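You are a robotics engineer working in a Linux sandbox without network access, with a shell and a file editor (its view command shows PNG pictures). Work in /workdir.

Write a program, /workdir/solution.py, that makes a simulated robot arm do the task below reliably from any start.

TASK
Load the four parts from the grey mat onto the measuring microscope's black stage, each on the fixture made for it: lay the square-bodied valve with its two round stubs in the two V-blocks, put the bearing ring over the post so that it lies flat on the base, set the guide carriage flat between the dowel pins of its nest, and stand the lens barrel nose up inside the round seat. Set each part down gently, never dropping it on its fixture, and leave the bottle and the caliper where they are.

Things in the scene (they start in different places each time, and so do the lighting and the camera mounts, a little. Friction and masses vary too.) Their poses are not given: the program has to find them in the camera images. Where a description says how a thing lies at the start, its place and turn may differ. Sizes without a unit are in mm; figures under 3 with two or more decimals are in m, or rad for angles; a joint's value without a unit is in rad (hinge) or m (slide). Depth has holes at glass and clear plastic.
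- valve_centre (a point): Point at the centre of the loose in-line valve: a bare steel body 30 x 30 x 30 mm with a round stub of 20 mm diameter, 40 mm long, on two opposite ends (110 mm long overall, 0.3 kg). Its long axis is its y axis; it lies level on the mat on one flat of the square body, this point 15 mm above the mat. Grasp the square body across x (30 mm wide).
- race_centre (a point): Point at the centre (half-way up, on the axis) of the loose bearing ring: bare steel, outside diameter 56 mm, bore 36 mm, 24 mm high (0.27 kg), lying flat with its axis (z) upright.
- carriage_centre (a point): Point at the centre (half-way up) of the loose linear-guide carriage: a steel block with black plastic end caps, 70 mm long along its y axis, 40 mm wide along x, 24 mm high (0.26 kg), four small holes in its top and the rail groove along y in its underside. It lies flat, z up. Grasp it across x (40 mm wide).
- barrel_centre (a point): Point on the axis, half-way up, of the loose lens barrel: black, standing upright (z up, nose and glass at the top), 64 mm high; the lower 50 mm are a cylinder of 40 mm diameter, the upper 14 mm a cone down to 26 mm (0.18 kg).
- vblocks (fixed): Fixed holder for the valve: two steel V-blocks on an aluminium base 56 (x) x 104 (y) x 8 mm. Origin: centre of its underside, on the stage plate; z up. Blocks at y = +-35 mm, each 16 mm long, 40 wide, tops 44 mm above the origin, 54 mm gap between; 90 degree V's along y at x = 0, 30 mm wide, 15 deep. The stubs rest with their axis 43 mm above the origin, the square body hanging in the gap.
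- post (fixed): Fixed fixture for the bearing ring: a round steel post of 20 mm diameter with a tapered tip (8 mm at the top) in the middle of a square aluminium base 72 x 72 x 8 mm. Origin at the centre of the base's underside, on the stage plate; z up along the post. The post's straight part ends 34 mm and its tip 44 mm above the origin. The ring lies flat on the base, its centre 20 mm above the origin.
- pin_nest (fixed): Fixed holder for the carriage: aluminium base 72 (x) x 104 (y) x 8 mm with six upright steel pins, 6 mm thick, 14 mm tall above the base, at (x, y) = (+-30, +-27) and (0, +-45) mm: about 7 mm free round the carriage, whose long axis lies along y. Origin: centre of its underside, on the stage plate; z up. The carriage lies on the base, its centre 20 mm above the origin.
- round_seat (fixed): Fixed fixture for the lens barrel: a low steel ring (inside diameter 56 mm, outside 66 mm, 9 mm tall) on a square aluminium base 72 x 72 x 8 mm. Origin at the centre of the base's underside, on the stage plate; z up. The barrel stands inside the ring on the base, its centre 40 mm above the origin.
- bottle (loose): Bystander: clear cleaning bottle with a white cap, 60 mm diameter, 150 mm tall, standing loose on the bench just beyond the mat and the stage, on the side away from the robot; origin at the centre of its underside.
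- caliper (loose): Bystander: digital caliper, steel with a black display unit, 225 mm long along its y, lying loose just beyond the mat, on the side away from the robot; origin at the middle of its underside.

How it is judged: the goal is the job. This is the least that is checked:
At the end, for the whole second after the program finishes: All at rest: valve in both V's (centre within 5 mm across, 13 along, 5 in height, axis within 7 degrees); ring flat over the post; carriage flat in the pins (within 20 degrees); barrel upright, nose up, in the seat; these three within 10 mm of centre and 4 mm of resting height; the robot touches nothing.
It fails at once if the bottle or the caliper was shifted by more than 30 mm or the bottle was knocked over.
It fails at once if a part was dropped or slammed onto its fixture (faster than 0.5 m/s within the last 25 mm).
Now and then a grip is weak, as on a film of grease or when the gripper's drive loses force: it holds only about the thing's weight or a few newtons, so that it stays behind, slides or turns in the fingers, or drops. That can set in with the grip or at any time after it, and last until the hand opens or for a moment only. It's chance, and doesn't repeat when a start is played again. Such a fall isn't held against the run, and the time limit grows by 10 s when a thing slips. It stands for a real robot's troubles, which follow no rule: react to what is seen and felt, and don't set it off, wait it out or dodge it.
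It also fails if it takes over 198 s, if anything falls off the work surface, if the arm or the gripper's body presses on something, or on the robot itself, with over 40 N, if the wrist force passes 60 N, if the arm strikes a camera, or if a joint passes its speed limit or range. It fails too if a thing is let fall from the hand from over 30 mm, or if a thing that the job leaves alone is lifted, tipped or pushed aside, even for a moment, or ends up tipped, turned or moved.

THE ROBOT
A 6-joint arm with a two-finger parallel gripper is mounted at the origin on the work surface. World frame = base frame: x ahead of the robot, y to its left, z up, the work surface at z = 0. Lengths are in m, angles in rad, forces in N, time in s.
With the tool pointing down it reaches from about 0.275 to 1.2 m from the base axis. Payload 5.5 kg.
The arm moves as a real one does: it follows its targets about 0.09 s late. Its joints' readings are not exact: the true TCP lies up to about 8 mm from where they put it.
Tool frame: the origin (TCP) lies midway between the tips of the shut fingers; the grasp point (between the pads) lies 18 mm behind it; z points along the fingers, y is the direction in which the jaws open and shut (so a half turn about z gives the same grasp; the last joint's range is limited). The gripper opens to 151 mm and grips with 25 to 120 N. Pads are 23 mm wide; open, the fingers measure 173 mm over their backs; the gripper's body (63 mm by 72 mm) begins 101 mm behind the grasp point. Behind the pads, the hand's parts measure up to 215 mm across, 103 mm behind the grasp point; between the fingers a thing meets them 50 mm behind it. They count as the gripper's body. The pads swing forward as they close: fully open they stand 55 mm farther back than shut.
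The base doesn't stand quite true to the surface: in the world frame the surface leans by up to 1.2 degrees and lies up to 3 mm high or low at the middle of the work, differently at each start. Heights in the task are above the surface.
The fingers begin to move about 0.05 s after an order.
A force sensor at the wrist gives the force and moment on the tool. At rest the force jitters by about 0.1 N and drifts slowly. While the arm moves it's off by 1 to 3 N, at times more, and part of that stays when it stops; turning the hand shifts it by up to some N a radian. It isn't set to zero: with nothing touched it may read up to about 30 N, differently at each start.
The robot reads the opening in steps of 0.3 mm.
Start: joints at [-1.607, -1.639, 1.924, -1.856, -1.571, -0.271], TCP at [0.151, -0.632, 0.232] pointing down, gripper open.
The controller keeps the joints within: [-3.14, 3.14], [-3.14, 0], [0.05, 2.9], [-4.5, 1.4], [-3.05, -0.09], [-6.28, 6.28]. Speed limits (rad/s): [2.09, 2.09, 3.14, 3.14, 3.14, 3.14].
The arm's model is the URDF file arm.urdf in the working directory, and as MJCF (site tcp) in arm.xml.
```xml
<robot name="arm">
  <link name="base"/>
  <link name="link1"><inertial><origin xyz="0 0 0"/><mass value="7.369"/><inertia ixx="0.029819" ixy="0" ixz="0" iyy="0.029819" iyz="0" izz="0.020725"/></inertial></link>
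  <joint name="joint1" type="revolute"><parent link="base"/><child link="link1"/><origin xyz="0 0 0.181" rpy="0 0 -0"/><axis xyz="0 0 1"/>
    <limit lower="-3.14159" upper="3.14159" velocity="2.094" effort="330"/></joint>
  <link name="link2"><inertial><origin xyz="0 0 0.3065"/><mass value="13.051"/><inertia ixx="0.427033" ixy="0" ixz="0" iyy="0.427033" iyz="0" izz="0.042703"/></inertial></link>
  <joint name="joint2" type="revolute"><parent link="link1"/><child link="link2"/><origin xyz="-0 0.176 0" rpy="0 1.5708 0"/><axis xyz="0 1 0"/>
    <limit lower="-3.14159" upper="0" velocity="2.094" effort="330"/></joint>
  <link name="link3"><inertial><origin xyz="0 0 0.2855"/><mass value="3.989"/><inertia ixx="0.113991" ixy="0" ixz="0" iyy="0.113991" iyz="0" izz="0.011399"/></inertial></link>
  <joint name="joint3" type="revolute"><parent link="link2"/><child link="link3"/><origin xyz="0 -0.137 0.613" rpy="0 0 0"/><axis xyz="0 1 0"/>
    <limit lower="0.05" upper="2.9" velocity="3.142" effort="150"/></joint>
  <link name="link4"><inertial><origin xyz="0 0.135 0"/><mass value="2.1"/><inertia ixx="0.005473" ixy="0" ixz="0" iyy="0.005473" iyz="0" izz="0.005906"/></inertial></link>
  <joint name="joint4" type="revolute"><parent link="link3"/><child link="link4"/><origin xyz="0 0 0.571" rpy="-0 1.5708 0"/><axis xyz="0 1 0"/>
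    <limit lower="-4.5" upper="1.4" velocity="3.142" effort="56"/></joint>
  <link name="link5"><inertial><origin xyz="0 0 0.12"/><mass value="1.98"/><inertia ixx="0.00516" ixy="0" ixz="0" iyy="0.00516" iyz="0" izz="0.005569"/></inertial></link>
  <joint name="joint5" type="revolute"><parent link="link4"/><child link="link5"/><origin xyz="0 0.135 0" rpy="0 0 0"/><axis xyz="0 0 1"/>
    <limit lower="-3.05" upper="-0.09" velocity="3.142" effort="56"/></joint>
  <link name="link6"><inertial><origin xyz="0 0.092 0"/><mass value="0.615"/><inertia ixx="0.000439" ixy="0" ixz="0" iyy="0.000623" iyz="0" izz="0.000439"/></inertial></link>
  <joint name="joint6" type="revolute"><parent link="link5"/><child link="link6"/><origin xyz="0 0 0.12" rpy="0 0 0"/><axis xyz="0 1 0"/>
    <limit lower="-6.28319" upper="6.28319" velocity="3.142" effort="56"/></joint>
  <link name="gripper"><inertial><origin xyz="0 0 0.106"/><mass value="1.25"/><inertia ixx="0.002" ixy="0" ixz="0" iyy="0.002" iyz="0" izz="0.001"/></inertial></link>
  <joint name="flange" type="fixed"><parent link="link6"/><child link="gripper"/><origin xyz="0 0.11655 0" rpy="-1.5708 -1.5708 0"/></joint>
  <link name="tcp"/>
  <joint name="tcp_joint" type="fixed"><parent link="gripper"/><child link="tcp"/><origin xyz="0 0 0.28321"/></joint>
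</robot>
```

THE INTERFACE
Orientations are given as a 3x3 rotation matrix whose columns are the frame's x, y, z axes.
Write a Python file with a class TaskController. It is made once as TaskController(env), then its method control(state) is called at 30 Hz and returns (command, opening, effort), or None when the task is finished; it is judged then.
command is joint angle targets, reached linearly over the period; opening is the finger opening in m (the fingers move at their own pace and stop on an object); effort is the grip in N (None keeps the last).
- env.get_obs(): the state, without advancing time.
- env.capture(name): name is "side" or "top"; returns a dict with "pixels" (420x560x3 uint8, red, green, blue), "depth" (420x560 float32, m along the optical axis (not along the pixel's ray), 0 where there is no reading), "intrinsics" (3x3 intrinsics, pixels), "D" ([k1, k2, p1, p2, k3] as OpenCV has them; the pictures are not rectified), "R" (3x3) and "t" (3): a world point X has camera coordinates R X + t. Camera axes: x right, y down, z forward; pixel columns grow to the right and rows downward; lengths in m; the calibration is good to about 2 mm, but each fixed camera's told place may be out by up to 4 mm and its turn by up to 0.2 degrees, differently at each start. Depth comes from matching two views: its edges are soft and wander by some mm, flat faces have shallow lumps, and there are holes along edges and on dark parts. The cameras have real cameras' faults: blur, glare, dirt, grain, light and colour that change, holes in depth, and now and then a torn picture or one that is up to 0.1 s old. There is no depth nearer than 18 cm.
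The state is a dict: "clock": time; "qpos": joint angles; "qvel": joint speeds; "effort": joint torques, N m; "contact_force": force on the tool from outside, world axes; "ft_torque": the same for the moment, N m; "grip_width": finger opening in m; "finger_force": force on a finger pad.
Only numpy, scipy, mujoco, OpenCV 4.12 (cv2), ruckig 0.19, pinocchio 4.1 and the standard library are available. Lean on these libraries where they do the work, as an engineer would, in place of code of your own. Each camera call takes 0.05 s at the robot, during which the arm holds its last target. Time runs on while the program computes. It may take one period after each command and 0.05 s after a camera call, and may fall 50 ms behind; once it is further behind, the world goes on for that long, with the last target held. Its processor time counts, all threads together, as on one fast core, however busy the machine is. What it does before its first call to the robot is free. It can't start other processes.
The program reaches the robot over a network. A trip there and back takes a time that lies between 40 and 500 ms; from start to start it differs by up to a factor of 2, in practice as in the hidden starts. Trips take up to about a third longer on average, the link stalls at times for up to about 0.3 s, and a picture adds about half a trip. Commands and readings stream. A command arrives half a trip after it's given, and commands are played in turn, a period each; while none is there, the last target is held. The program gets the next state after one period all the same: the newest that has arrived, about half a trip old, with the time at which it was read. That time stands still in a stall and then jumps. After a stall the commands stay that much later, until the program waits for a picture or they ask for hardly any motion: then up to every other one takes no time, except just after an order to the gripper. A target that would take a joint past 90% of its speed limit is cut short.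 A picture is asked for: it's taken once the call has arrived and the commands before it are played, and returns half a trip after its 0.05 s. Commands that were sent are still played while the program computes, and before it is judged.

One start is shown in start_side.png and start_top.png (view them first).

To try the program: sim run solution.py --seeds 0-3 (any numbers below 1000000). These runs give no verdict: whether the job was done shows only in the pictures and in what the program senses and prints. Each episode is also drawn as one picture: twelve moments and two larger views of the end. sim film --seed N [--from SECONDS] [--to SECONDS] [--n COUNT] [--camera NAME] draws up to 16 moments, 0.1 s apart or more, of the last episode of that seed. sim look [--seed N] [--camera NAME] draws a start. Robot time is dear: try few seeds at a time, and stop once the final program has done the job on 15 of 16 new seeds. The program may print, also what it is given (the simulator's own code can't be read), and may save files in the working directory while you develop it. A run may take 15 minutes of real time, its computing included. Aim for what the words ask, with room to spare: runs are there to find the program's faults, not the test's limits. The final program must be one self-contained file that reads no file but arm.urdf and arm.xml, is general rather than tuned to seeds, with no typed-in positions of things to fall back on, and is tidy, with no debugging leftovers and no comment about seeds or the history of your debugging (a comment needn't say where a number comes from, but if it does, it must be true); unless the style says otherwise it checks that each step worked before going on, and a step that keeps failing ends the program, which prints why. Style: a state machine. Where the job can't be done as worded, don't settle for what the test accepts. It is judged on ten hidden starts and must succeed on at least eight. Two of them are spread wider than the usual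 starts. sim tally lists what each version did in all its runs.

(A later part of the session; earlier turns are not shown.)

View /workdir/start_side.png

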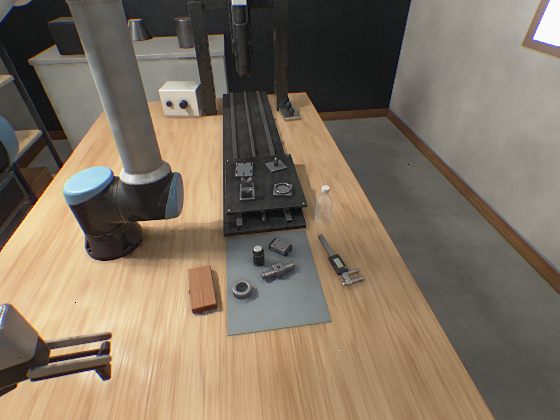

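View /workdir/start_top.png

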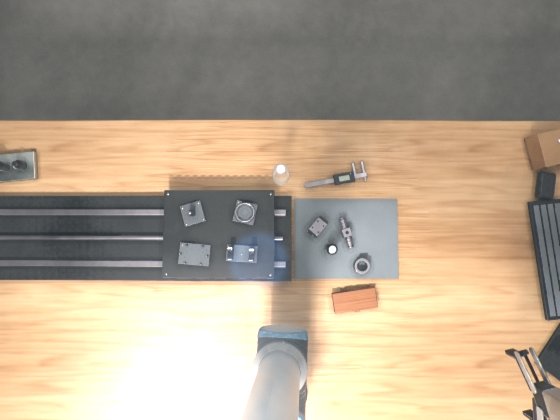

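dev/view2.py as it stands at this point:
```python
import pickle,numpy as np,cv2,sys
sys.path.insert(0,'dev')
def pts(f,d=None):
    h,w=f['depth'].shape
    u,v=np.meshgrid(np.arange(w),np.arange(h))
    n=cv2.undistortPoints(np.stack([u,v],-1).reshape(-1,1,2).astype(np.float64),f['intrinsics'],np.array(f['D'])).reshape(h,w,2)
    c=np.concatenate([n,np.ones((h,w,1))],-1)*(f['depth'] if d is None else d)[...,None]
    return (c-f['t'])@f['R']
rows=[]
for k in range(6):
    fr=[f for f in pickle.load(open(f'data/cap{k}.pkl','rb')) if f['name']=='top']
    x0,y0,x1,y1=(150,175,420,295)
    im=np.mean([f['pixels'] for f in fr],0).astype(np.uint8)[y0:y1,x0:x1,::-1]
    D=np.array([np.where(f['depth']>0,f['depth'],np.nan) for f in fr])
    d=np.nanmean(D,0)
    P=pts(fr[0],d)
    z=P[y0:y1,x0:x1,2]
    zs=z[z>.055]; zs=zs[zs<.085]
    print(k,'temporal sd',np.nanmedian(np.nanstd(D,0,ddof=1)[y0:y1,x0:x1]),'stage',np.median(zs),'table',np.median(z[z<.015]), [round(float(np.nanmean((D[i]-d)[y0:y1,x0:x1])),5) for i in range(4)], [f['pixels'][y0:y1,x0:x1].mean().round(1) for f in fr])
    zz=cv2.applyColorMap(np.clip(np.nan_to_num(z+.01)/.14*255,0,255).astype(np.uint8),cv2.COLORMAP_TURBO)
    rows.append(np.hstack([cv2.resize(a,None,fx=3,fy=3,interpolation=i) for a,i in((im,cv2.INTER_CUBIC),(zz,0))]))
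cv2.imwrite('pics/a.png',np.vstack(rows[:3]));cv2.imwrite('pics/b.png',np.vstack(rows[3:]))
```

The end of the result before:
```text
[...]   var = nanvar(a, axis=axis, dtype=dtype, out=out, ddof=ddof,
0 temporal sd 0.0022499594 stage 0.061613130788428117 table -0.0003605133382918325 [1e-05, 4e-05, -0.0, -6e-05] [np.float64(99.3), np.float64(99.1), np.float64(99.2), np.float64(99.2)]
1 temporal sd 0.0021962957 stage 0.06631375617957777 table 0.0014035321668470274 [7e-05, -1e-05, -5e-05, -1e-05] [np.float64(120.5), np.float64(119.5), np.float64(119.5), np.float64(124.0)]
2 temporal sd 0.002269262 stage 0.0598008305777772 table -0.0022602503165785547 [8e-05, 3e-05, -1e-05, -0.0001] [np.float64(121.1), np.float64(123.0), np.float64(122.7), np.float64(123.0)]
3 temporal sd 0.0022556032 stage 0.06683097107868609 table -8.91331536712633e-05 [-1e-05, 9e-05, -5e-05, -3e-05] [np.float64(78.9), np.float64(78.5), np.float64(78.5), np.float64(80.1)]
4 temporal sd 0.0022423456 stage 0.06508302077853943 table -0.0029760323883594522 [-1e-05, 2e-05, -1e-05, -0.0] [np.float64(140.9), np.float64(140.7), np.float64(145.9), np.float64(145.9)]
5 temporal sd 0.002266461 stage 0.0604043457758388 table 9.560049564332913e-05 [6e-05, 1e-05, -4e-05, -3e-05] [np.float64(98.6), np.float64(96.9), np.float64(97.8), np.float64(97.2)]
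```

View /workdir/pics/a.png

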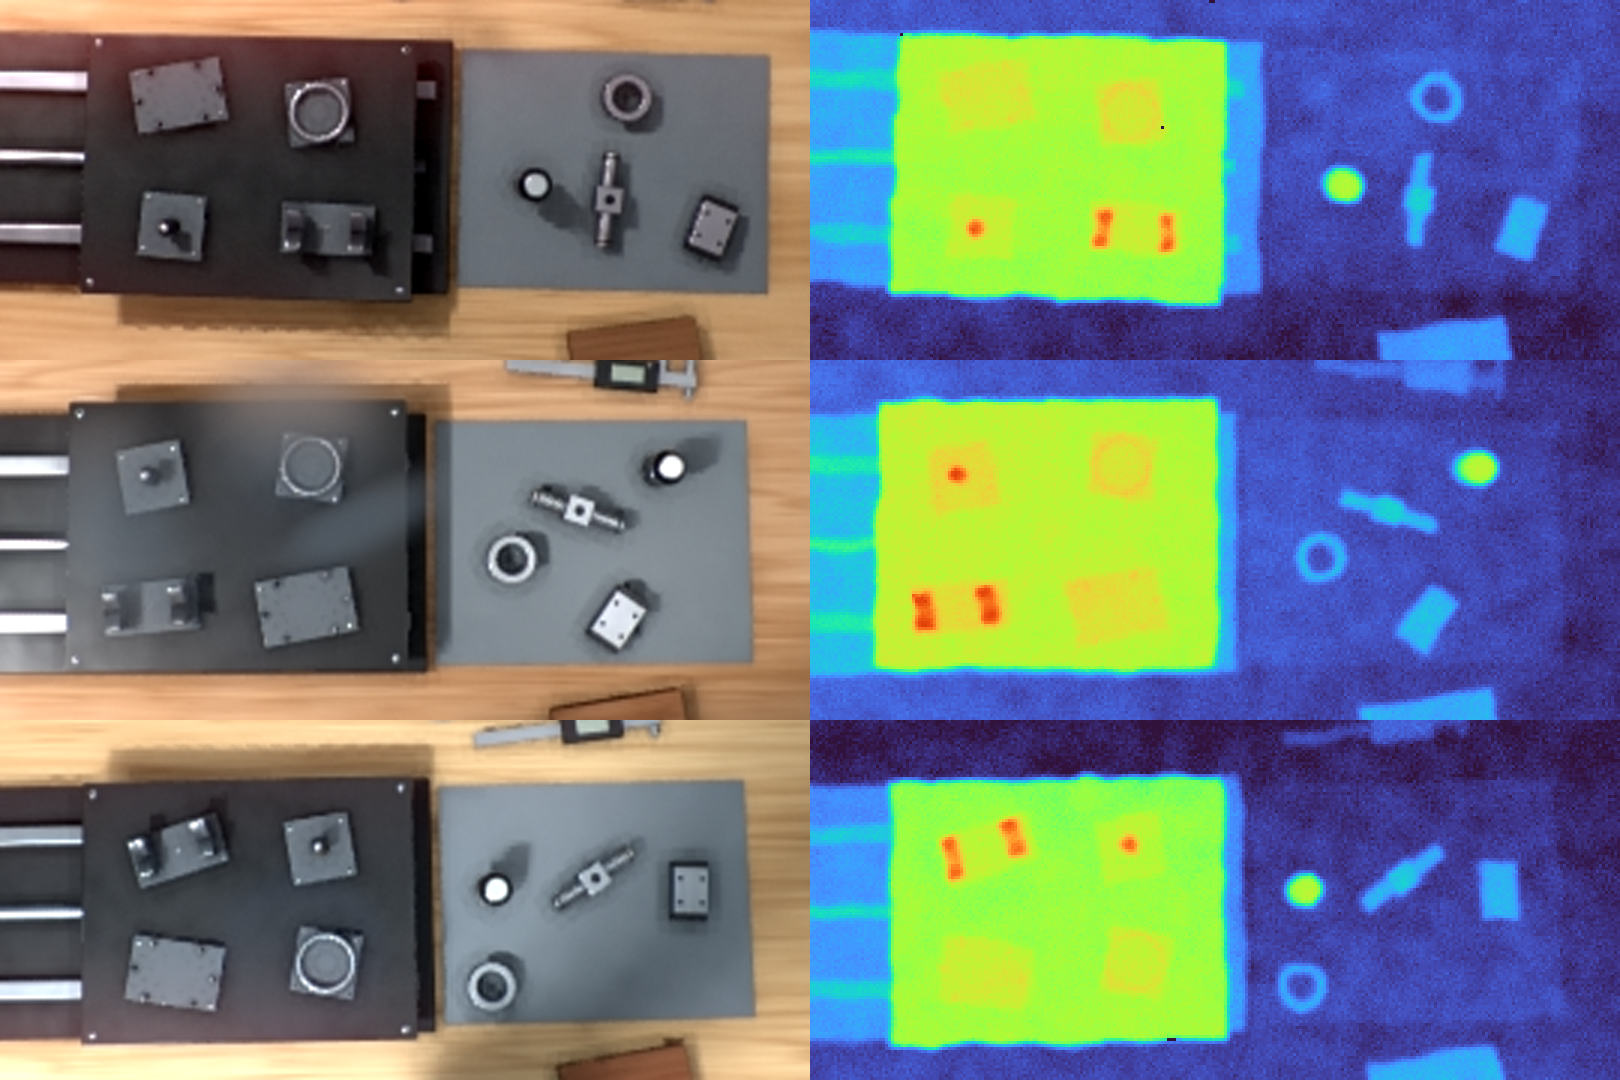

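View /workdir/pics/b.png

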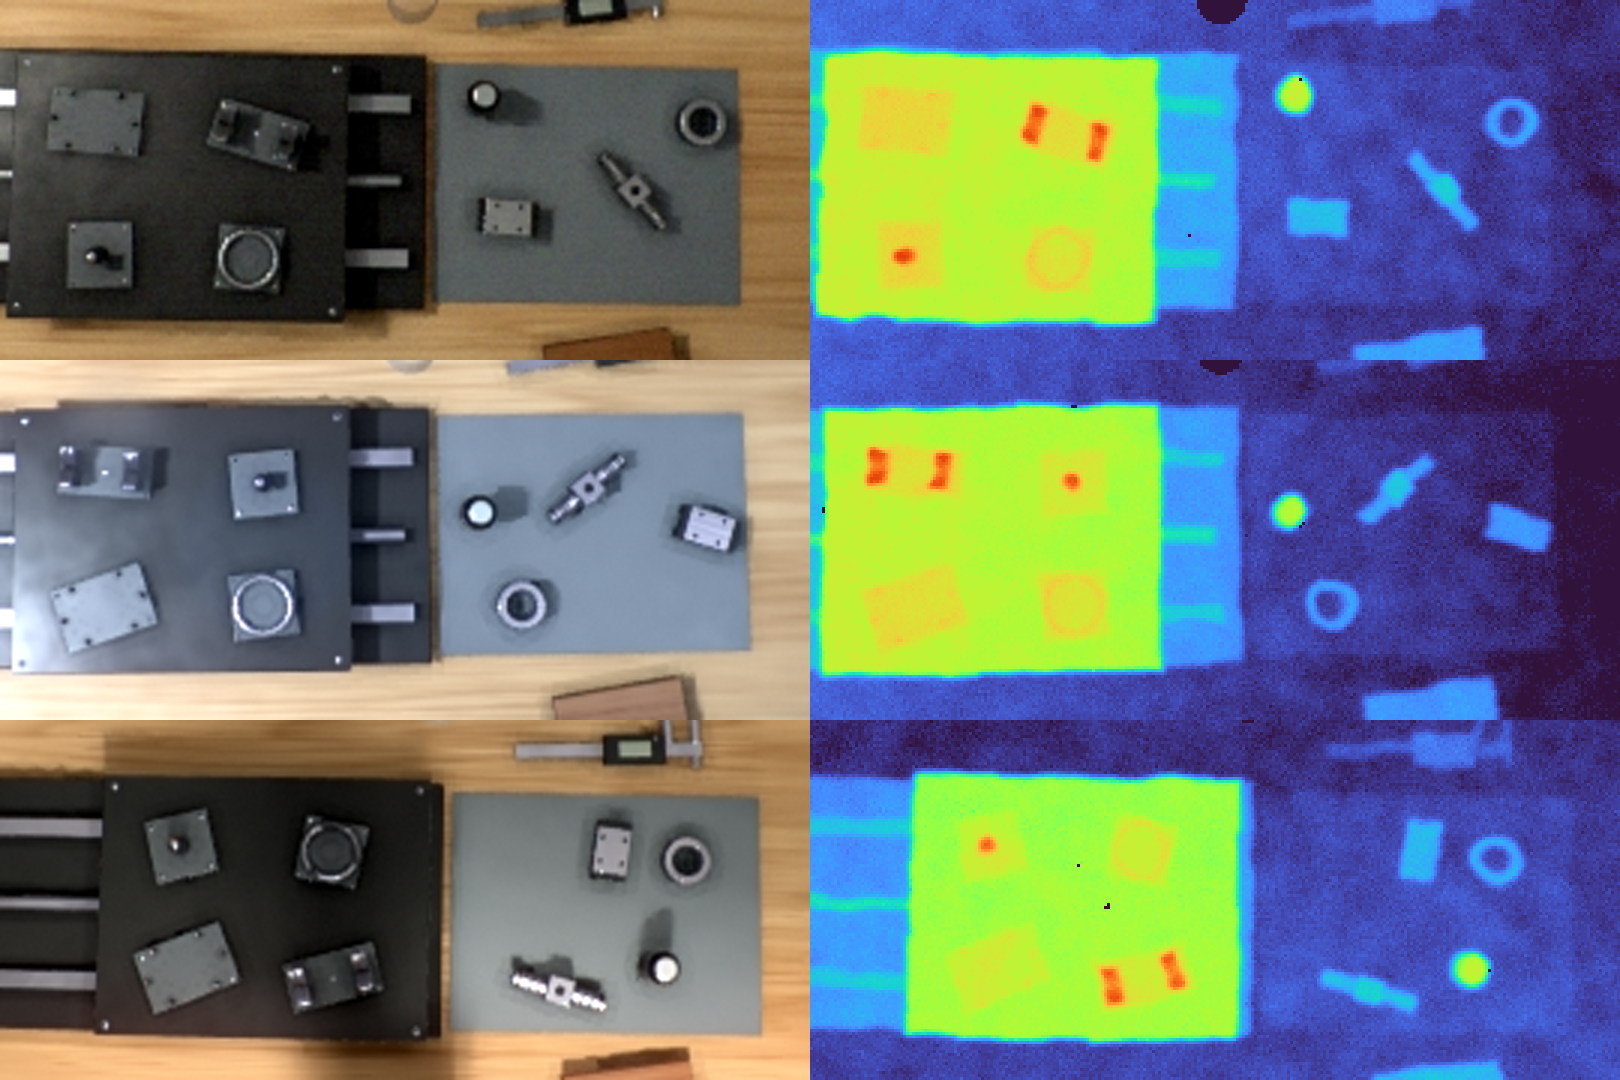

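```bash
cd /workdir; cat > dev/p_head.py <<'E'
"""Loads four parts from the mat onto their fixtures on a measuring microscope's stage."""
import os
from collections import deque
from dataclasses import dataclass
from enum import Enum, auto

import cv2
import numpy as np
import pinocchio as pin
from ruckig import InputParameter, Ruckig, Trajectory
from scipy import ndimage, optimize
from scipy.spatial.transform import Rotation

cv2.setNumThreads(1)
MM = 1e-3
DT = 1 / 30


class Failure(Exception):
    """The job cannot go on."""


def turn(yaw):
    return Rotation.from_euler("z", yaw).as_matrix()


def heading(yaw):
    return np.array([np.cos(yaw), np.sin(yaw)])


def wrap(angle, period=2 * np.pi):
    return (angle + period / 2) % period - period / 2

E
cat > dev/p_shapes.py <<'E'

# ---------------------------------------------------------------- shapes (in mm)

def box(x, y, size_x, size_y):
    return (abs(x) <= size_x / 2) & (abs(y) <= size_y / 2)


def roller(x, radius, axis_height):
    """Height of the top of a lying cylinder, at x from its axis."""
    return (abs(x) < radius) * (axis_height + np.sqrt(np.maximum(radius ** 2 - x ** 2, 0)))


def barrel_radius(along):
    """Radius of the barrel at a distance from its centre toward its nose."""
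    return np.interp(along, [18, 32], [20, 13]) * (abs(along) <= 32)


def side_edges(size_x, size_y, z, sign, which="xy"):
    """Edge samples (x, y, z, nx, ny) of a rectangle; n points to the brighter side."""
    rows = []
    for s in (-1, 1):
        if "x" in which:
            rows += [(s * size_x / 2, y, z, -s * sign, 0) for y in np.linspace(3 - size_y / 2, size_y / 2 - 3, size_y // 4)]
        if "y" in which:
            rows += [(x, s * size_y / 2, z, 0, -s * sign) for x in np.linspace(3 - size_x / 2, size_x / 2 - 3, size_x // 4)]
    return rows


def round_edges(radius, z, sign):
    """Edge samples of a circle that is brighter (sign 1) or darker (sign -1) inside."""
    angles = np.linspace(0, 2 * np.pi, 2 * int(radius), endpoint=False)
    return [(radius * np.cos(a), radius * np.sin(a), z, -sign * np.cos(a), -sign * np.sin(a)) for a in angles]


@dataclass(frozen=True, eq=False)
class Shape:
    """How a thing looks from above: its height over its support and its edges in the picture."""
    height: object
    period: float       # the turn after which it looks the same; 0 if round
    edges: list = None


VBLOCKS = Shape(lambda x, y: np.where(box(x, abs(y) - 35, 40, 16), np.minimum(29 + abs(x), 44), 8 * box(x, y, 56, 104)),
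                np.pi, side_edges(56, 104, 8, 1))
POST = Shape(lambda x, y: np.maximum(np.interp(np.hypot(x, y), [4, 10, 10.1], [44, 34, 0]), 8 * box(x, y, 72, 72)),
             np.pi / 2, side_edges(72, 72, 8, 1))
NEST = Shape(lambda x, y: 8 * box(x, y, 72, 104) + 14 * (np.minimum(np.hypot(abs(x) - 30, abs(y) - 27), np.hypot(x, abs(y) - 45)) < 3),
             np.pi, side_edges(72, 104, 8, 1))
SEAT = Shape(lambda x, y: 8 * box(x, y, 72, 72) + 9 * (abs(np.hypot(x, y) - 30.5) < 2.5),
             np.pi / 2, side_edges(72, 72, 8, 1) + round_edges(27, 17, -1) + round_edges(34, 17, 1))

VALVE = Shape(lambda x, y: np.maximum(30 * box(x, y, 30, 30), roller(x, 10, 15) * (abs(y) <= 55)),
              np.pi, side_edges(30, 30, 30, 1) + round_edges(6, 30, -1))
RING = Shape(lambda x, y: 24 * (abs(np.hypot(x, y) - 23) <= 5), 0, round_edges(28, 24, 1) + round_edges(18, 24, -1))
CARRIAGE = Shape(lambda x, y: 24 * box(x, y, 40, 70), np.pi, side_edges(40, 52, 24, 1) + side_edges(40, 70, 24, -1, "y"))
BARREL = Shape(lambda x, y: np.interp(np.hypot(x, y), [13, 20, 20.1], [64, 50, 0]), 0,
               round_edges(12, 64, 1) + round_edges(20, 50, -1))

E
cat > dev/p_vision.py <<'E'

# ---------------------------------------------------------------- vision

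CELL = 2.5 * MM                                 # of the height map
AREA = np.array([[0.2, -0.65], [0.9, 0.65]])    # the part of the bench in front of the robot
GRID = np.stack(np.meshgrid(*[np.arange(a, b, CELL) for a, b in AREA.T], indexing="ij"), -1)
DEPTH_BLUR = 3.5 * MM


@dataclass
class Pose:
    """Where a thing stands: the centre of its underside and its turn, in the bench frame."""
    shape: Shape
    xy: np.ndarray
    z: float
    yaw: float
    misfit: float = 0.0     # share of the shape that the height map doesn't bear out

    def heights(self, xy=GRID):
        local = (xy - self.xy) @ turn(self.yaw)[:2, :2] / MM
        return self.shape.height(local[..., 0], local[..., 1]) * MM


def sample(image, xy):
    cells = (np.asarray(xy) - AREA[0]) / CELL
    return ndimage.map_coordinates(image, np.moveaxis(np.atleast_2d(cells), -1, 0), order=1, mode="nearest")


def blur(image, sigma):
    return cv2.GaussianBlur(image.astype(np.float32), (0, 0), sigma / CELL)


def fit_plane(points):
    """Robust (a, b, c) of z = a x + b y + c, for the level that most of the points share."""
    basis = np.c_[points[:, :2], np.ones(len(points))]
    plane = np.array([0, 0, np.median(points[:, 2])])
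    for band in np.array([15, 10, 6, 4, 4]) * MM:
        near = abs(basis @ plane - points[:, 2]) < band
        plane = np.linalg.lstsq(basis[near], points[near, 2], rcond=None)[0]
    return plane


class View:
    """Several pictures from one fixed camera, merged, with the height map that they give."""

    def __init__(self, frames, bench=None):
        first = frames[0]
        self.K, self.D = np.array(first["intrinsics"], float), np.array(first["D"], float)
        self.colour = np.median([f["pixels"] for f in frames], 0).astype(np.float32)
        grey = cv2.GaussianBlur(self.colour.mean(2), (0, 0), 0.5)
        self.gradient = [ndimage.spline_filter(g) for g in np.gradient(grey)]
        depths = np.array([f["depth"] for f in frames])
        count = (depths > 0).sum(0)
        rows, cols = np.nonzero(count)
        rays = cv2.undistortPoints(np.c_[cols, rows].astype(float)[:, None], self.K, self.D)[:, 0]
        local = np.c_[rays, np.ones(len(rays))] * (depths.sum(0)[rows, cols] / count[rows, cols])[:, None]
        world_to_camera = pin.SE3(np.array(first["R"], float), np.array(first["t"], float))
        self.bench = bench or self.find_bench((local - world_to_camera.translation) @ world_to_camera.rotation)
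        self.to_camera = world_to_camera * self.bench
        self.points = (local - self.to_camera.translation) @ self.to_camera.rotation
        self.height = self.height_map(self.points)

    @staticmethod
    def find_bench(points):
        """The frame whose xy plane is the work surface."""
        inside = np.all((points[:, :2] > AREA[0]) & (points[:, :2] < AREA[1]), 1) & (abs(points[:, 2]) < 0.02)
        a, b, c = fit_plane(points[inside])
        lean = Rotation.align_vectors([[-a, -b, 1]], [[0, 0, 1]])[0]
        return pin.SE3(lean.as_matrix(), np.array([0, 0, c]))

    @staticmethod
    def height_map(points):
        cells = np.rint((points[:, :2] - AREA[0]) / CELL).astype(int)
        keep = np.all((cells >= 0) & (cells < GRID.shape[:2]), 1) & (abs(points[:, 2] - 0.09) < 0.12)
        total, count = np.zeros((2, *GRID.shape[:2]))
        np.add.at(total, tuple(cells[keep].T), points[keep, 2])
        np.add.at(count, tuple(cells[keep].T), 1)
        total, count = blur(total, 1.5 * MM), blur(count, 1.5 * MM)
        nearest = ndimage.distance_transform_edt(count < 0.02, return_distances=False, return_indices=True)
        return (total / np.maximum(count, 1e-6))[tuple(nearest)]

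    def project(self, points):
        """Pixel (column, row) of points in the bench frame."""
        local = points.reshape(-1, 3) @ self.to_camera.rotation.T + self.to_camera.translation
        pixels = cv2.projectPoints(local, np.zeros(3), np.zeros(3), self.K, self.D)[0]
        return pixels.reshape(*points.shape[:-1], 2)

    def refine(self, pose):
        """Slides the shape's edges onto those of the colour picture, which don't wander as depth's do."""
        if pose.shape.edges is None:
            return pose
        edges = np.array(pose.shape.edges, float)
        points = edges[:, :3] * MM @ turn(pose.yaw).T
        normals = np.c_[edges[:, 3:], np.zeros(len(edges))] @ turn(pose.yaw).T
        swing = np.cross([0, 0, 1], points)
        points += [*pose.xy, pose.z]
        pixels = self.project(points)
        along_x, along_y, along_yaw, along_normal = [(self.project(points + MM * d) - pixels) / MM
                                                     for d in (np.eye(3)[0], np.eye(3)[1], swing, normals)]
        along_normal /= np.linalg.norm(along_normal, axis=1, keepdims=True)
        motion = np.array([along_x * MM, along_y * MM, along_yaw * np.radians(1) * bool(pose.shape.period)])

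        def contrast(shifts, order):
            at = np.moveaxis(pixels + np.tensordot(shifts, motion, 1), -1, 0)[::-1]
            down, right = [ndimage.map_coordinates(g, at, order=order, prefilter=False) for g in self.gradient]
            return right * along_normal[:, 0] + down * along_normal[:, 1]

        steps = np.arange(-7.5, 8, 1.5)
        shifts = np.stack(np.meshgrid(steps, steps, steps if pose.shape.period else [0.0]), -1).reshape(-1, 3)
        coarse = contrast(shifts, 1)
        scale = np.percentile(abs(coarse), 75) + 1

        def cost(values, shift):
            return -np.arcsinh(values / scale).mean(-1) + 0.001 * np.square(shift).sum(-1)

        start = shifts[np.argmin(cost(coarse, shifts))]
        shift = optimize.minimize(lambda s: cost(contrast(s, 3), s), start, method="Nelder-Mead",
                                  options=dict(initial_simplex=start + np.r_[np.zeros((1, 3)), np.eye(3)], xatol=0.05)).x
        return Pose(pose.shape, pose.xy + shift[:2] * MM, pose.z, pose.yaw + np.radians(shift[2]), pose.misfit)


def match(shape, relief, allowed):
    """The pose, with its centre among the allowed cells, at which a shape fits a height map best."""
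    half = 30
    offsets = np.stack(np.meshgrid(*[np.arange(-half, half + 1) * CELL] * 2, indexing="ij"), -1)

    def search(cells, yaws):
        low, high = cells.min(0), cells.max(0) + 1
        patch = padded[low[0]:high[0] + 2 * half, low[1]:high[1] + 2 * half]
        best = None
        for yaw in yaws:
            sharp = Pose(shape, np.zeros(2), 0, yaw).heights(offsets)
            model = blur(sharp, DEPTH_BLUR)
            weight = (blur(sharp > 0, 5 * MM) > 0.05).astype(np.float32)
            energy = (weight * model ** 2).sum()
            misfit = 1 + (cv2.matchTemplate(patch ** 2, weight, cv2.TM_CCORR)
                          - 2 * cv2.matchTemplate(patch, weight * model, cv2.TM_CCORR))[tuple((cells - low).T)] / energy
            i = np.argmin(misfit)
            if best is None or misfit[i] < best.misfit:
                best = Pose(shape, GRID[tuple(cells[i])], 0, yaw, float(misfit[i]))
        return best

    padded = np.pad(relief.astype(np.float32), half)
    cells = np.argwhere(allowed)
    if not len(cells):
        return Pose(shape, np.zeros(2), 0, 0, np.inf)
    if not shape.period:
        return search(cells, [0.0])
    rough = search(cells, np.arange(0, shape.period, np.radians(15)))
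    near = np.linalg.norm(GRID[allowed] - rough.xy, axis=1) < 8 * MM
    return search(cells[near], rough.yaw + np.radians(np.arange(-10, 11, 2)))

E
cat > dev/t_vis.py <<'E'
import pickle,time,sys,glob
exec(open('dev/p_head.py').read()+open('dev/p_shapes.py').read()+open('dev/p_vision.py').read())
tiles=[]
for fn in sorted(glob.glob('data/cap*.pkl')):
    fr=[f for f in pickle.load(open(fn,'rb')) if f['name']=='top'][:3]
    t0=time.process_time()
    v=View(fr); t1=time.process_time()
    H=v.height
    lab,n=ndimage.label(ndimage.binary_opening((H>.045)&(H<.125),iterations=4))
    st=ndimage.binary_fill_holes(lab==np.argmax(np.bincount(lab.ravel())[1:])+1)
    inner=ndimage.binary_erosion(st,iterations=4)
    pl=fit_plane(np.c_[GRID[inner],H[inner]])
    zs=np.percentile(H[inner],40)
    print(fn,'plane',pl.round(4),zs, 'lean',Rotation.from_matrix(v.bench.rotation).as_rotvec().round(4), GRID[st].min(0),GRID[st].max(0))
    rel=(H-zs)*inner; res=[]
    for s in (VBLOCKS,POST,NEST,SEAT):
        p=match(s,rel,inner); p.z=zs; q=v.refine(p); res.append((p,q)); rel=rel*(blur(q.heights()>0,5*MM)<.02)
    off=~ndimage.binary_dilation(st,iterations=4)
    for s in (BARREL,VALVE,RING,CARRIAGE):
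        p=match(s,H-.002,off&(blur(H,.012)>.007)); p.z=.002; q=v.refine(p); res.append((p,q))
    print('  t',t1-t0,time.process_time()-t1)
    row=[]
    for p,q in res:
        print('   ',q.xy.round(4),round(np.degrees(q.yaw),1),'mis %.3f'%p.misfit,((q.xy-p.xy)/MM).round(1),round(np.degrees(q.yaw-p.yaw),1))
        c=v.project(np.array([[*q.xy,q.z+.015]]))[0].round().astype(int); S=5;h=21
        im=cv2.resize(v.colour[c[1]-h:c[1]+h,c[0]-h:c[0]+h,::-1].astype(np.uint8),None,fx=S,fy=S,interpolation=cv2.INTER_CUBIC)
        e=np.array(q.shape.edges,float)
        for u in v.project(e[:,:3]*MM@turn(q.yaw).T+[*q.xy,q.z]):
            w=((u-(c-h)+.5)*S-.5).round().astype(int); cv2.circle(im,tuple(map(int,w)),1,(0,0,255),-1)
        row.append(im)
    tiles.append(np.hstack(row))
cv2.imwrite('pics/a.png',np.vstack(tiles))
E
OMP_NUM_THREADS=1 python3 dev/t_vis.py
```

View /workdir/pics/a.png

```text
data/cap0.pkl plane [-0.0003 -0.0001  0.0618] 0.06163258 lean [ 0.0032 -0.0196  0.    ] [ 3.72500000e-01 -1.38777878e-14] [0.68   0.3875]
  t 0.34961974799999984 0.8358448710000002
    [0.4585 0.0974] -1.4 mis 0.043 [ 1.  -2.6] 0.6
    [0.4568 0.2739] -3.0 mis 0.036 [ 1.8 -3.6] -3.0
    [0.6052 0.2711] 10.7 mis 0.054 [ 0.2 -1.4] -0.3
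    [0.5896 0.1103] 6.4 mis 0.027 [-0.4  0.3] 0.4
    [ 0.5126 -0.1368] -0.1 mis 0.053 [0.1 0.7] -0.1
    [ 0.497  -0.2259] 85.7 mis 0.028 [2.  1.6] -0.3
    [ 0.6173 -0.2467] 0.0 mis 0.077 [-0.2  0.8] 0.0
    [ 0.4664 -0.3478] 69.6 mis 0.027 [1.4 2.2] -1.4
data/cap1.pkl plane [-0.0002 -0.0002  0.0619] 0.061742354 lean [0.0122 0.001  0.    ] [ 0.39   -0.0175] [0.6975 0.3725]
  t 0.31603141499999987 0.8369891780000001
    [0.4633 0.2676] 5.1 mis 0.077 [0.8 0.1] -0.9
    [0.6069 0.267 ] 10.3 mis 0.047 [-0.6 -0.5] 1.3
    [0.4633 0.0964] 10.3 mis 0.052 [-1.7 -1.1] -0.7
    [0.6173 0.0907] -7.9 mis 0.034 [-0.2  0.7] 0.1
    [ 0.6158 -0.3123] 0.3 mis 0.078 [0.8 0.2] 0.3
    [ 0.5686 -0.2129] 162.5 mis 0.032 [-1.4 -0.4] -0.5
    [ 0.5131 -0.1355] -0.0 mis 0.049 [-1.9 -0.5] -0.0
    [ 0.4436 -0.2566] 54.6 mis 0.024 [1.1 0.9] 0.6
data/cap2.pkl plane [ 0.0005 -0.0005  0.0618] 0.061937787 lean [0.0011 0.0196 0.    ] [ 0.37  -0.015] [0.6775 0.375 ]
  t 0.2827561150000002 0.8506682550000004
    [0.5907 0.2553] 17.0 mis 0.099 [-1.8 -2.2] 0.0
    [0.5904 0.0936] 8.5 mis 0.047 [-2.1  1.1] 1.5
    [0.4526 0.2596] 170.8 mis 0.050 [ 0.1 -0.4] 1.8
    [0.4605 0.089 ] 79.4 mis 0.037 [-2.   1.5] 0.4
    [ 0.54   -0.1056] -0.0 mis 0.025 [-0.   1.9] -0.0
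    [ 0.5509 -0.2245] 34.7 mis 0.032 [-1.6  0.5] -1.3
    [ 0.4275 -0.101 ] 0.0 mis 0.053 [-0.   1.5] 0.0
    [ 0.5348 -0.3382] 86.9 mis 0.038 [-0.2  1.8] 0.9
data/cap3.pkl plane [0.0002 0.001  0.0616] 0.062000416 lean [ 0.0133 -0.005   0.    ] [0.3675 0.05  ] [0.6775 0.44  ]
  t 0.28415034500000047 0.8382289279999995
    [0.5834 0.1522] 163.9 mis 0.048 [-1.6 -0.3] -1.1
    [0.4458 0.3264] 2.0 mis 0.052 [ 0.8 -1.1] -2.0
    [0.5956 0.3364] -3.7 mis 0.030 [-1.9 -1.1] 0.3
    [0.4443 0.1596] -5.0 mis 0.053 [ 1.8 -0.4] 1.0
    [ 0.6315 -0.1043] 0.0 mis 0.072 [-3.5  3.2] 0.0
    [ 0.5251 -0.2853] 132.4 mis 0.038 [0.1 2.2] -0.6
    [ 0.6072 -0.3685] 0.0 mis 0.105 [-0.3  1.5] 0.0
    [ 0.4923 -0.1365] -2.5 mis 0.016 [-0.2  1. ] -2.5
data/cap4.pkl plane [-0.0011  0.0008  0.0621] 0.061783217 lean [0.0175 0.0015 0.    ] [0.375 0.05 ] [0.68 0.44]
  t 0.238758099 0.4815120689999999
    [0.6044 0.326 ] -4.0 mis 0.072 [-3.1 -1.5] -2.0
    [0.5885 0.1483] 4.9 mis 0.034 [-1.5  0.8] 0.9
    [0.453  0.3263] 18.0 mis 0.029 [ 0.5 -1.2] -1.0
    [0.4534 0.1495] 4.8 mis 0.053 [-1.6 -0.5] 0.8
    [ 0.5533 -0.0947] 0.1 mis 0.018 [-1.7  2.8] 0.1
    [ 0.58   -0.2241] 41.6 mis 0.041 [0.  0.9] -1.4
    [ 0.4456 -0.1441] 0.0 mis 0.127 [0.6 0.9] 0.0
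    [ 0.5313 -0.366 ] 161.2 mis 0.024 [-1.2  4. ] 0.2
data/cap5.pkl plane [-0.0017  0.0006  0.0627] 0.06187721 lean [-0.0022  0.0123  0.    ] [ 0.3775 -0.0225] [0.685  0.3675]
  t 0.27830422700000046 0.7216640339999998
    [0.4515 0.0862] 15.3 mis 0.066 [1.5 1.2] 0.3
    [0.5968 0.2637] 13.8 mis 0.045 [-0.7 -1.3] -1.2
    [0.4591 0.2533] 22.4 mis 0.056 [-0.9  0.8] -1.6
    [0.5927 0.0914] 78.3 mis 0.027 [-2.3 -1.1] 1.3
    [ 0.4652 -0.2891] 0.0 mis 0.043 [0.2 0.9] 0.0
    [ 0.4374 -0.174 ] 163.6 mis 0.031 [-0.1  1. ] 0.6
    [ 0.591  -0.3245] -0.0 mis 0.107 [-1.5  0.5] -0.0
    [ 0.6014 -0.2358] 81.5 mis 0.024 [-1.1 -0.8] 2.5
```

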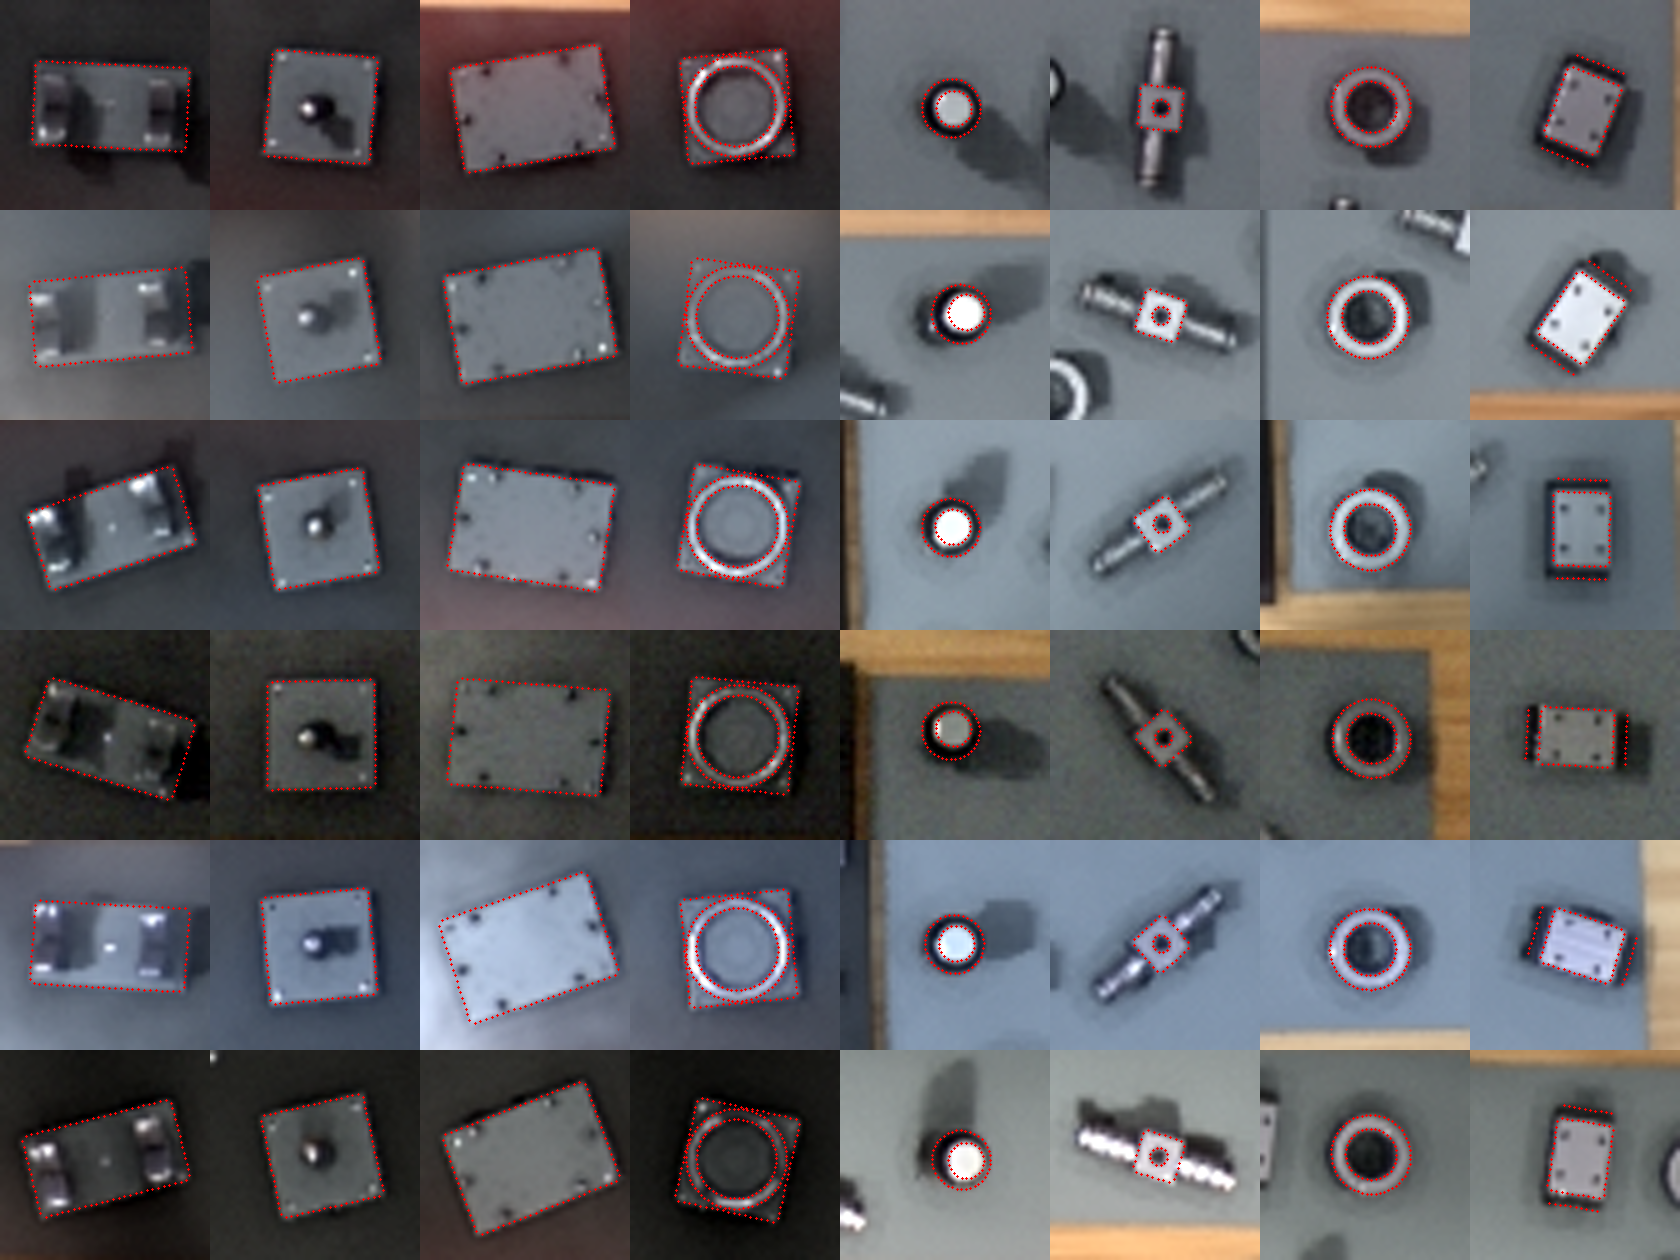

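```bash
cd /workdir; cat > dev/exp1_body.py <<'E'
import pickle
class TaskController:
    def __init__(s, env):
        s.model=pin.buildModelFromUrdf('arm.urdf'); s.data=s.model.createData(); s.tcp=s.model.getFrameId('tcp')
        s.env=env; s.gen=None; s.log=[]; s.tag=''; s.pics=[]
    def fk(s,q):
        pin.framesForwardKinematics(s.model,s.data,q); return s.bench.inverse()*s.data.oMf[s.tcp]
    def ik(s,p):
        goal=s.bench*pin.SE3(turn(p[3])@np.diag([1.,-1,-1]),p[:3].copy()); q=s.q.copy()
        for _ in range(10):
            J=pin.computeFrameJacobian(s.model,s.data,q,s.tcp); pin.framesForwardKinematics(s.model,s.data,q)
            e=pin.log(s.data.oMf[s.tcp].actInv(goal)).vector
            if abs(e).max()<1e-7: break
            q+=np.linalg.solve(J,e)
        return q
    def control(s,st):
        s.st=st
        if s.gen is None: s.gen=s.run(); s.q=st['qpos'].copy(); s.w=.151; s.eff=40
        try: next(s.gen)
        except StopIteration:
            pickle.dump((s.log,s.pics),open('data/exp1_%d.pkl'%int(abs(s.zs*1e7)%1000),'wb')); print('saved',int(abs(s.zs*1e7)%1000)); return None
        s.log.append(dict(st,tag=s.tag,p=s.p.copy(),w=s.w,m=s.fk(st['qpos']).translation.copy()))
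        return s.q,s.w,s.eff
    def go(s,p,v=.3):
        inp=InputParameter(4); inp.current_position=list(s.p); inp.target_position=list(p)
        inp.max_velocity=[v,v,v,1.5]; inp.max_acceleration=[1,1,1,4]; inp.max_jerk=[6,6,6,25]
        from ruckig import Synchronization
        inp.synchronization=Synchronization.Phase
        tr=Trajectory(4); Ruckig(4).calculate(inp,tr)
        for t in np.arange(DT,tr.duration+DT,DT):
            s.p=np.array(tr.at_time(min(t,tr.duration))[0]); s.q=s.ik(s.p); yield
    def wait(s,t):
        for _ in range(int(t/DT)): yield
    def touch(s,v,th=3):
        yield from s.wait(.6); f0=s.st['contact_force'].copy()
        while s.st['contact_force'][2]-f0[2]<th:
            s.p[2]-=v*DT; s.q=s.ik(s.p); yield
        z=s.fk(s.st['qpos']).translation[2]; print(s.tag,'touch',z,'cmd',s.p[2],'w',s.st['grip_width'])
        yield from s.wait(.6); print('  force',s.st['contact_force']-f0)
        return z
    def pinch(s,to,v):
        yield from s.wait(.6)
        while s.w>to: s.w-=v*DT; yield
        s.w=0; yield from s.wait(.8)
    def snap(s):
        s.pics.append((s.tag,s.p.copy(),s.st['grip_width'],s.env.capture('top'),s.env.capture('side')))
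    def run(s):
        v=View([s.env.capture('top') for _ in range(3)]); s.bench=v.bench; H=v.height
        lab,n=ndimage.label(ndimage.binary_opening((H>.045)&(H<.125),iterations=4))
        st=ndimage.binary_fill_holes(lab==np.argmax(np.bincount(lab.ravel())[1:])+1)
        inner=ndimage.binary_erosion(st,iterations=4); zs=s.zs=np.percentile(H[inner],40)
        off=~ndimage.binary_dilation(st,iterations=4)
        p=match(RING,H-.002,off&(blur(H,.012)>.007)); p.z=.002; ring=v.refine(p); print('ring',ring.xy)
        T=s.fk(s.q); s.p=np.r_[T.translation,np.arctan2(T.rotation[1,0],T.rotation[0,0])]; print(s.p)
        q1=s.ik(s.p); q0=s.q.copy()
        for k in range(10): s.q=q0+(q1-q0)*(k+1)/10; yield
        d=ndimage.distance_transform_edt(H<.01)*CELL
        dd=np.where(np.linalg.norm(GRID-[.52,-.23],axis=-1)<.14,d,0); free=GRID[np.unravel_index(dd.argmax(),dd.shape)]; print(free,dd.max())
        y0=np.round(s.p[3]/(np.pi/2))*np.pi/2
        s.tag='look'; yield from s.go([.30,-.2,.2,y0]); yield from s.wait(.4); s.snap()
        s.tag='close'; s.w=0; yield from s.go([*free,.1,y0]); yield from s.wait(.5); s.snap()
        yield from s.go([*free,.016,y0]); s.tag='t0'; z0=yield from s.touch(.004)
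        s.tag='up'; yield from s.go([*free,z0+.01,y0]); s.w=.07; yield from s.wait(.8); yield from s.go([*free,z0-.002,y0])
        s.tag='t70'; z1=yield from s.touch(.004)
        s.tag='up'; yield from s.go([*free,.1,y0]); s.w=.085
        s.eff=25
        for k,yaw in enumerate((y0,y0+np.pi/2)):
            s.tag='app'; yield from s.go([*ring.xy,.06,yaw]); yield from s.go([*ring.xy,z0,yaw]) if 0 else s.go([*ring.xy,z0+.001,yaw])
            s.tag='pinch%d'%k; yield from s.pinch(.05,.02)
            if k==0: s.w=.085; s.tag='open'; yield from s.wait(1); yield from s.go([*ring.xy,.06,yaw])
        s.tag='eff'; s.eff=60; yield from s.wait(.7)
        s.tag='lift'; yield from s.go([*ring.xy,z0+.02,yaw]); yield from s.wait(1); s.snap(); yield from s.go([*ring.xy,z0+.006,yaw])
        for k in range(2):
            s.tag='set%d'%k; z=yield from s.touch(.004,2); xy=s.p[:2].copy()
            s.tag='rel'; s.w=.08; yield from s.wait(1); yield from s.go([*xy,.17,yaw]); yield from s.go([.30,-.2,.2,yaw]); yield from s.wait(.4)
            v2=View([s.env.capture('top') for _ in range(2)],s.bench); sup=(.002,zs)[k]
            p=match(RING,v2.height-sup,np.linalg.norm(GRID-xy,axis=-1)<.02); p.z=sup; r=v2.refine(p); print('offset cam-robot',(r.xy-xy)/MM,'at',xy,'yaw',yaw,'z',z-sup)
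            if k==1: break
            dd=ndimage.distance_transform_edt(inner&(blur(H,.004)<zs+.004))*CELL; f2=GRID[np.unravel_index(dd.argmax(),dd.shape)]; print(f2,dd.max())
            s.tag='app'; yield from s.go([*xy,.17,yaw]); yield from s.go([*xy,z0+.001,yaw]); s.tag='fast'; s.w=0; yield from s.wait(1.2)
            s.tag='carry'; yield from s.go([*xy,.13,yaw]); yield from s.go([*f2,.13,yaw]);  yield from s.go([*f2,z0+.001+zs+.005,yaw])
E
cat dev/p_head.py dev/p_shapes.py dev/p_vision.py dev/exp1_body.py > dev/exp1.py; sim run dev/exp1.py --seeds 2-3
```

```text
seed 2: ran (62.29 s, 0.12 s of it while the program computed)
  peaks (forces smoothed over 0.04 s; joint_speed as a share of its limit): {'wrist_N': 57.6, 'joint_speed': 0.47}
  printed:
    ring [ 0.60728702 -0.36847565]
    [ 0.15244266 -0.62896758  0.24131711 -1.33594089]
    [ 0.645  -0.2175] 0.0825
    t0 touch -0.004408807251806396 cmd -0.006266666666666619 w 0.0
      force [-21.54217603  12.70794481  47.34096342]
    t70 touch -0.012177735207985523 cmd -0.014275473918473024 w 0.070081
      force [-20.93868583  13.64270769  51.78595035]
    set0 touch -0.002469939798303995 cmd -0.004408807251806398 w 0.053889000000000006
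      force [-3.75085985  2.96627997 25.9907899 ]
    offset cam-robot [ 6.82628239 -3.34170639] at [ 0.60728702 -0.36847565] yaw 0.0 z -0.004469939798303995
    [0.5125 0.24  ] 0.0645174395028197
    set1 touch 0.05755226565770148 cmd 0.05602156402671808 w 0.053889000000000006
      force [-4.46762498 -0.7218562  21.77058979]
    offset cam-robot [9.29273824 2.37426556] at [0.5125 0.24  ] yaw 0.0 z -0.004478105620822917
    saved 303
seed 3: ran (60.51 s, 0.07 s of it while the program computed)
  peaks (forces smoothed over 0.04 s; joint_speed as a share of its limit): {'wrist_N': 52.29, 'joint_speed': 0.5}
  printed:
    ring [ 0.61728275 -0.24671854]
    [ 0.15604235 -0.63140577  0.24259061 -1.33598941]
    [ 0.62   -0.1325] 0.08284020762890446
    t0 touch -0.004948386204840451 cmd -0.006533333333333272 w 0.0
      force [-23.05862654   9.78479206  46.28694443]
    t70 touch -0.012797187323866957 cmd -0.014281719538173745 w 0.070081
      force [-18.04655177   9.18569066  42.8721738 ]
    set0 touch -0.003040547202128015 cmd -0.0045483862048404525 w 0.053636
      force [-3.95214466  2.14878092 22.41811249]
    offset cam-robot [ 5.88948575 -4.28161973] at [ 0.61728275 -0.24671854] yaw 0.0 z -0.005040547202128015
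    [0.525  0.1925] 0.06149186938124422
    set1 touch 0.057539753945715935 cmd 0.056110542700090346 w 0.053636
      force [-3.76515948  0.04902038 19.70127231]
    offset cam-robot [ 6.56841291 -0.86846299] at [0.525  0.1925] yaw 0.0 z -0.004052508292548149
    saved 922
seed 2 drawn, picture: /workdir/pics/film_8_2.png
seed 3 drawn, picture: /workdir/pics/film_8_3.png
2 run
```

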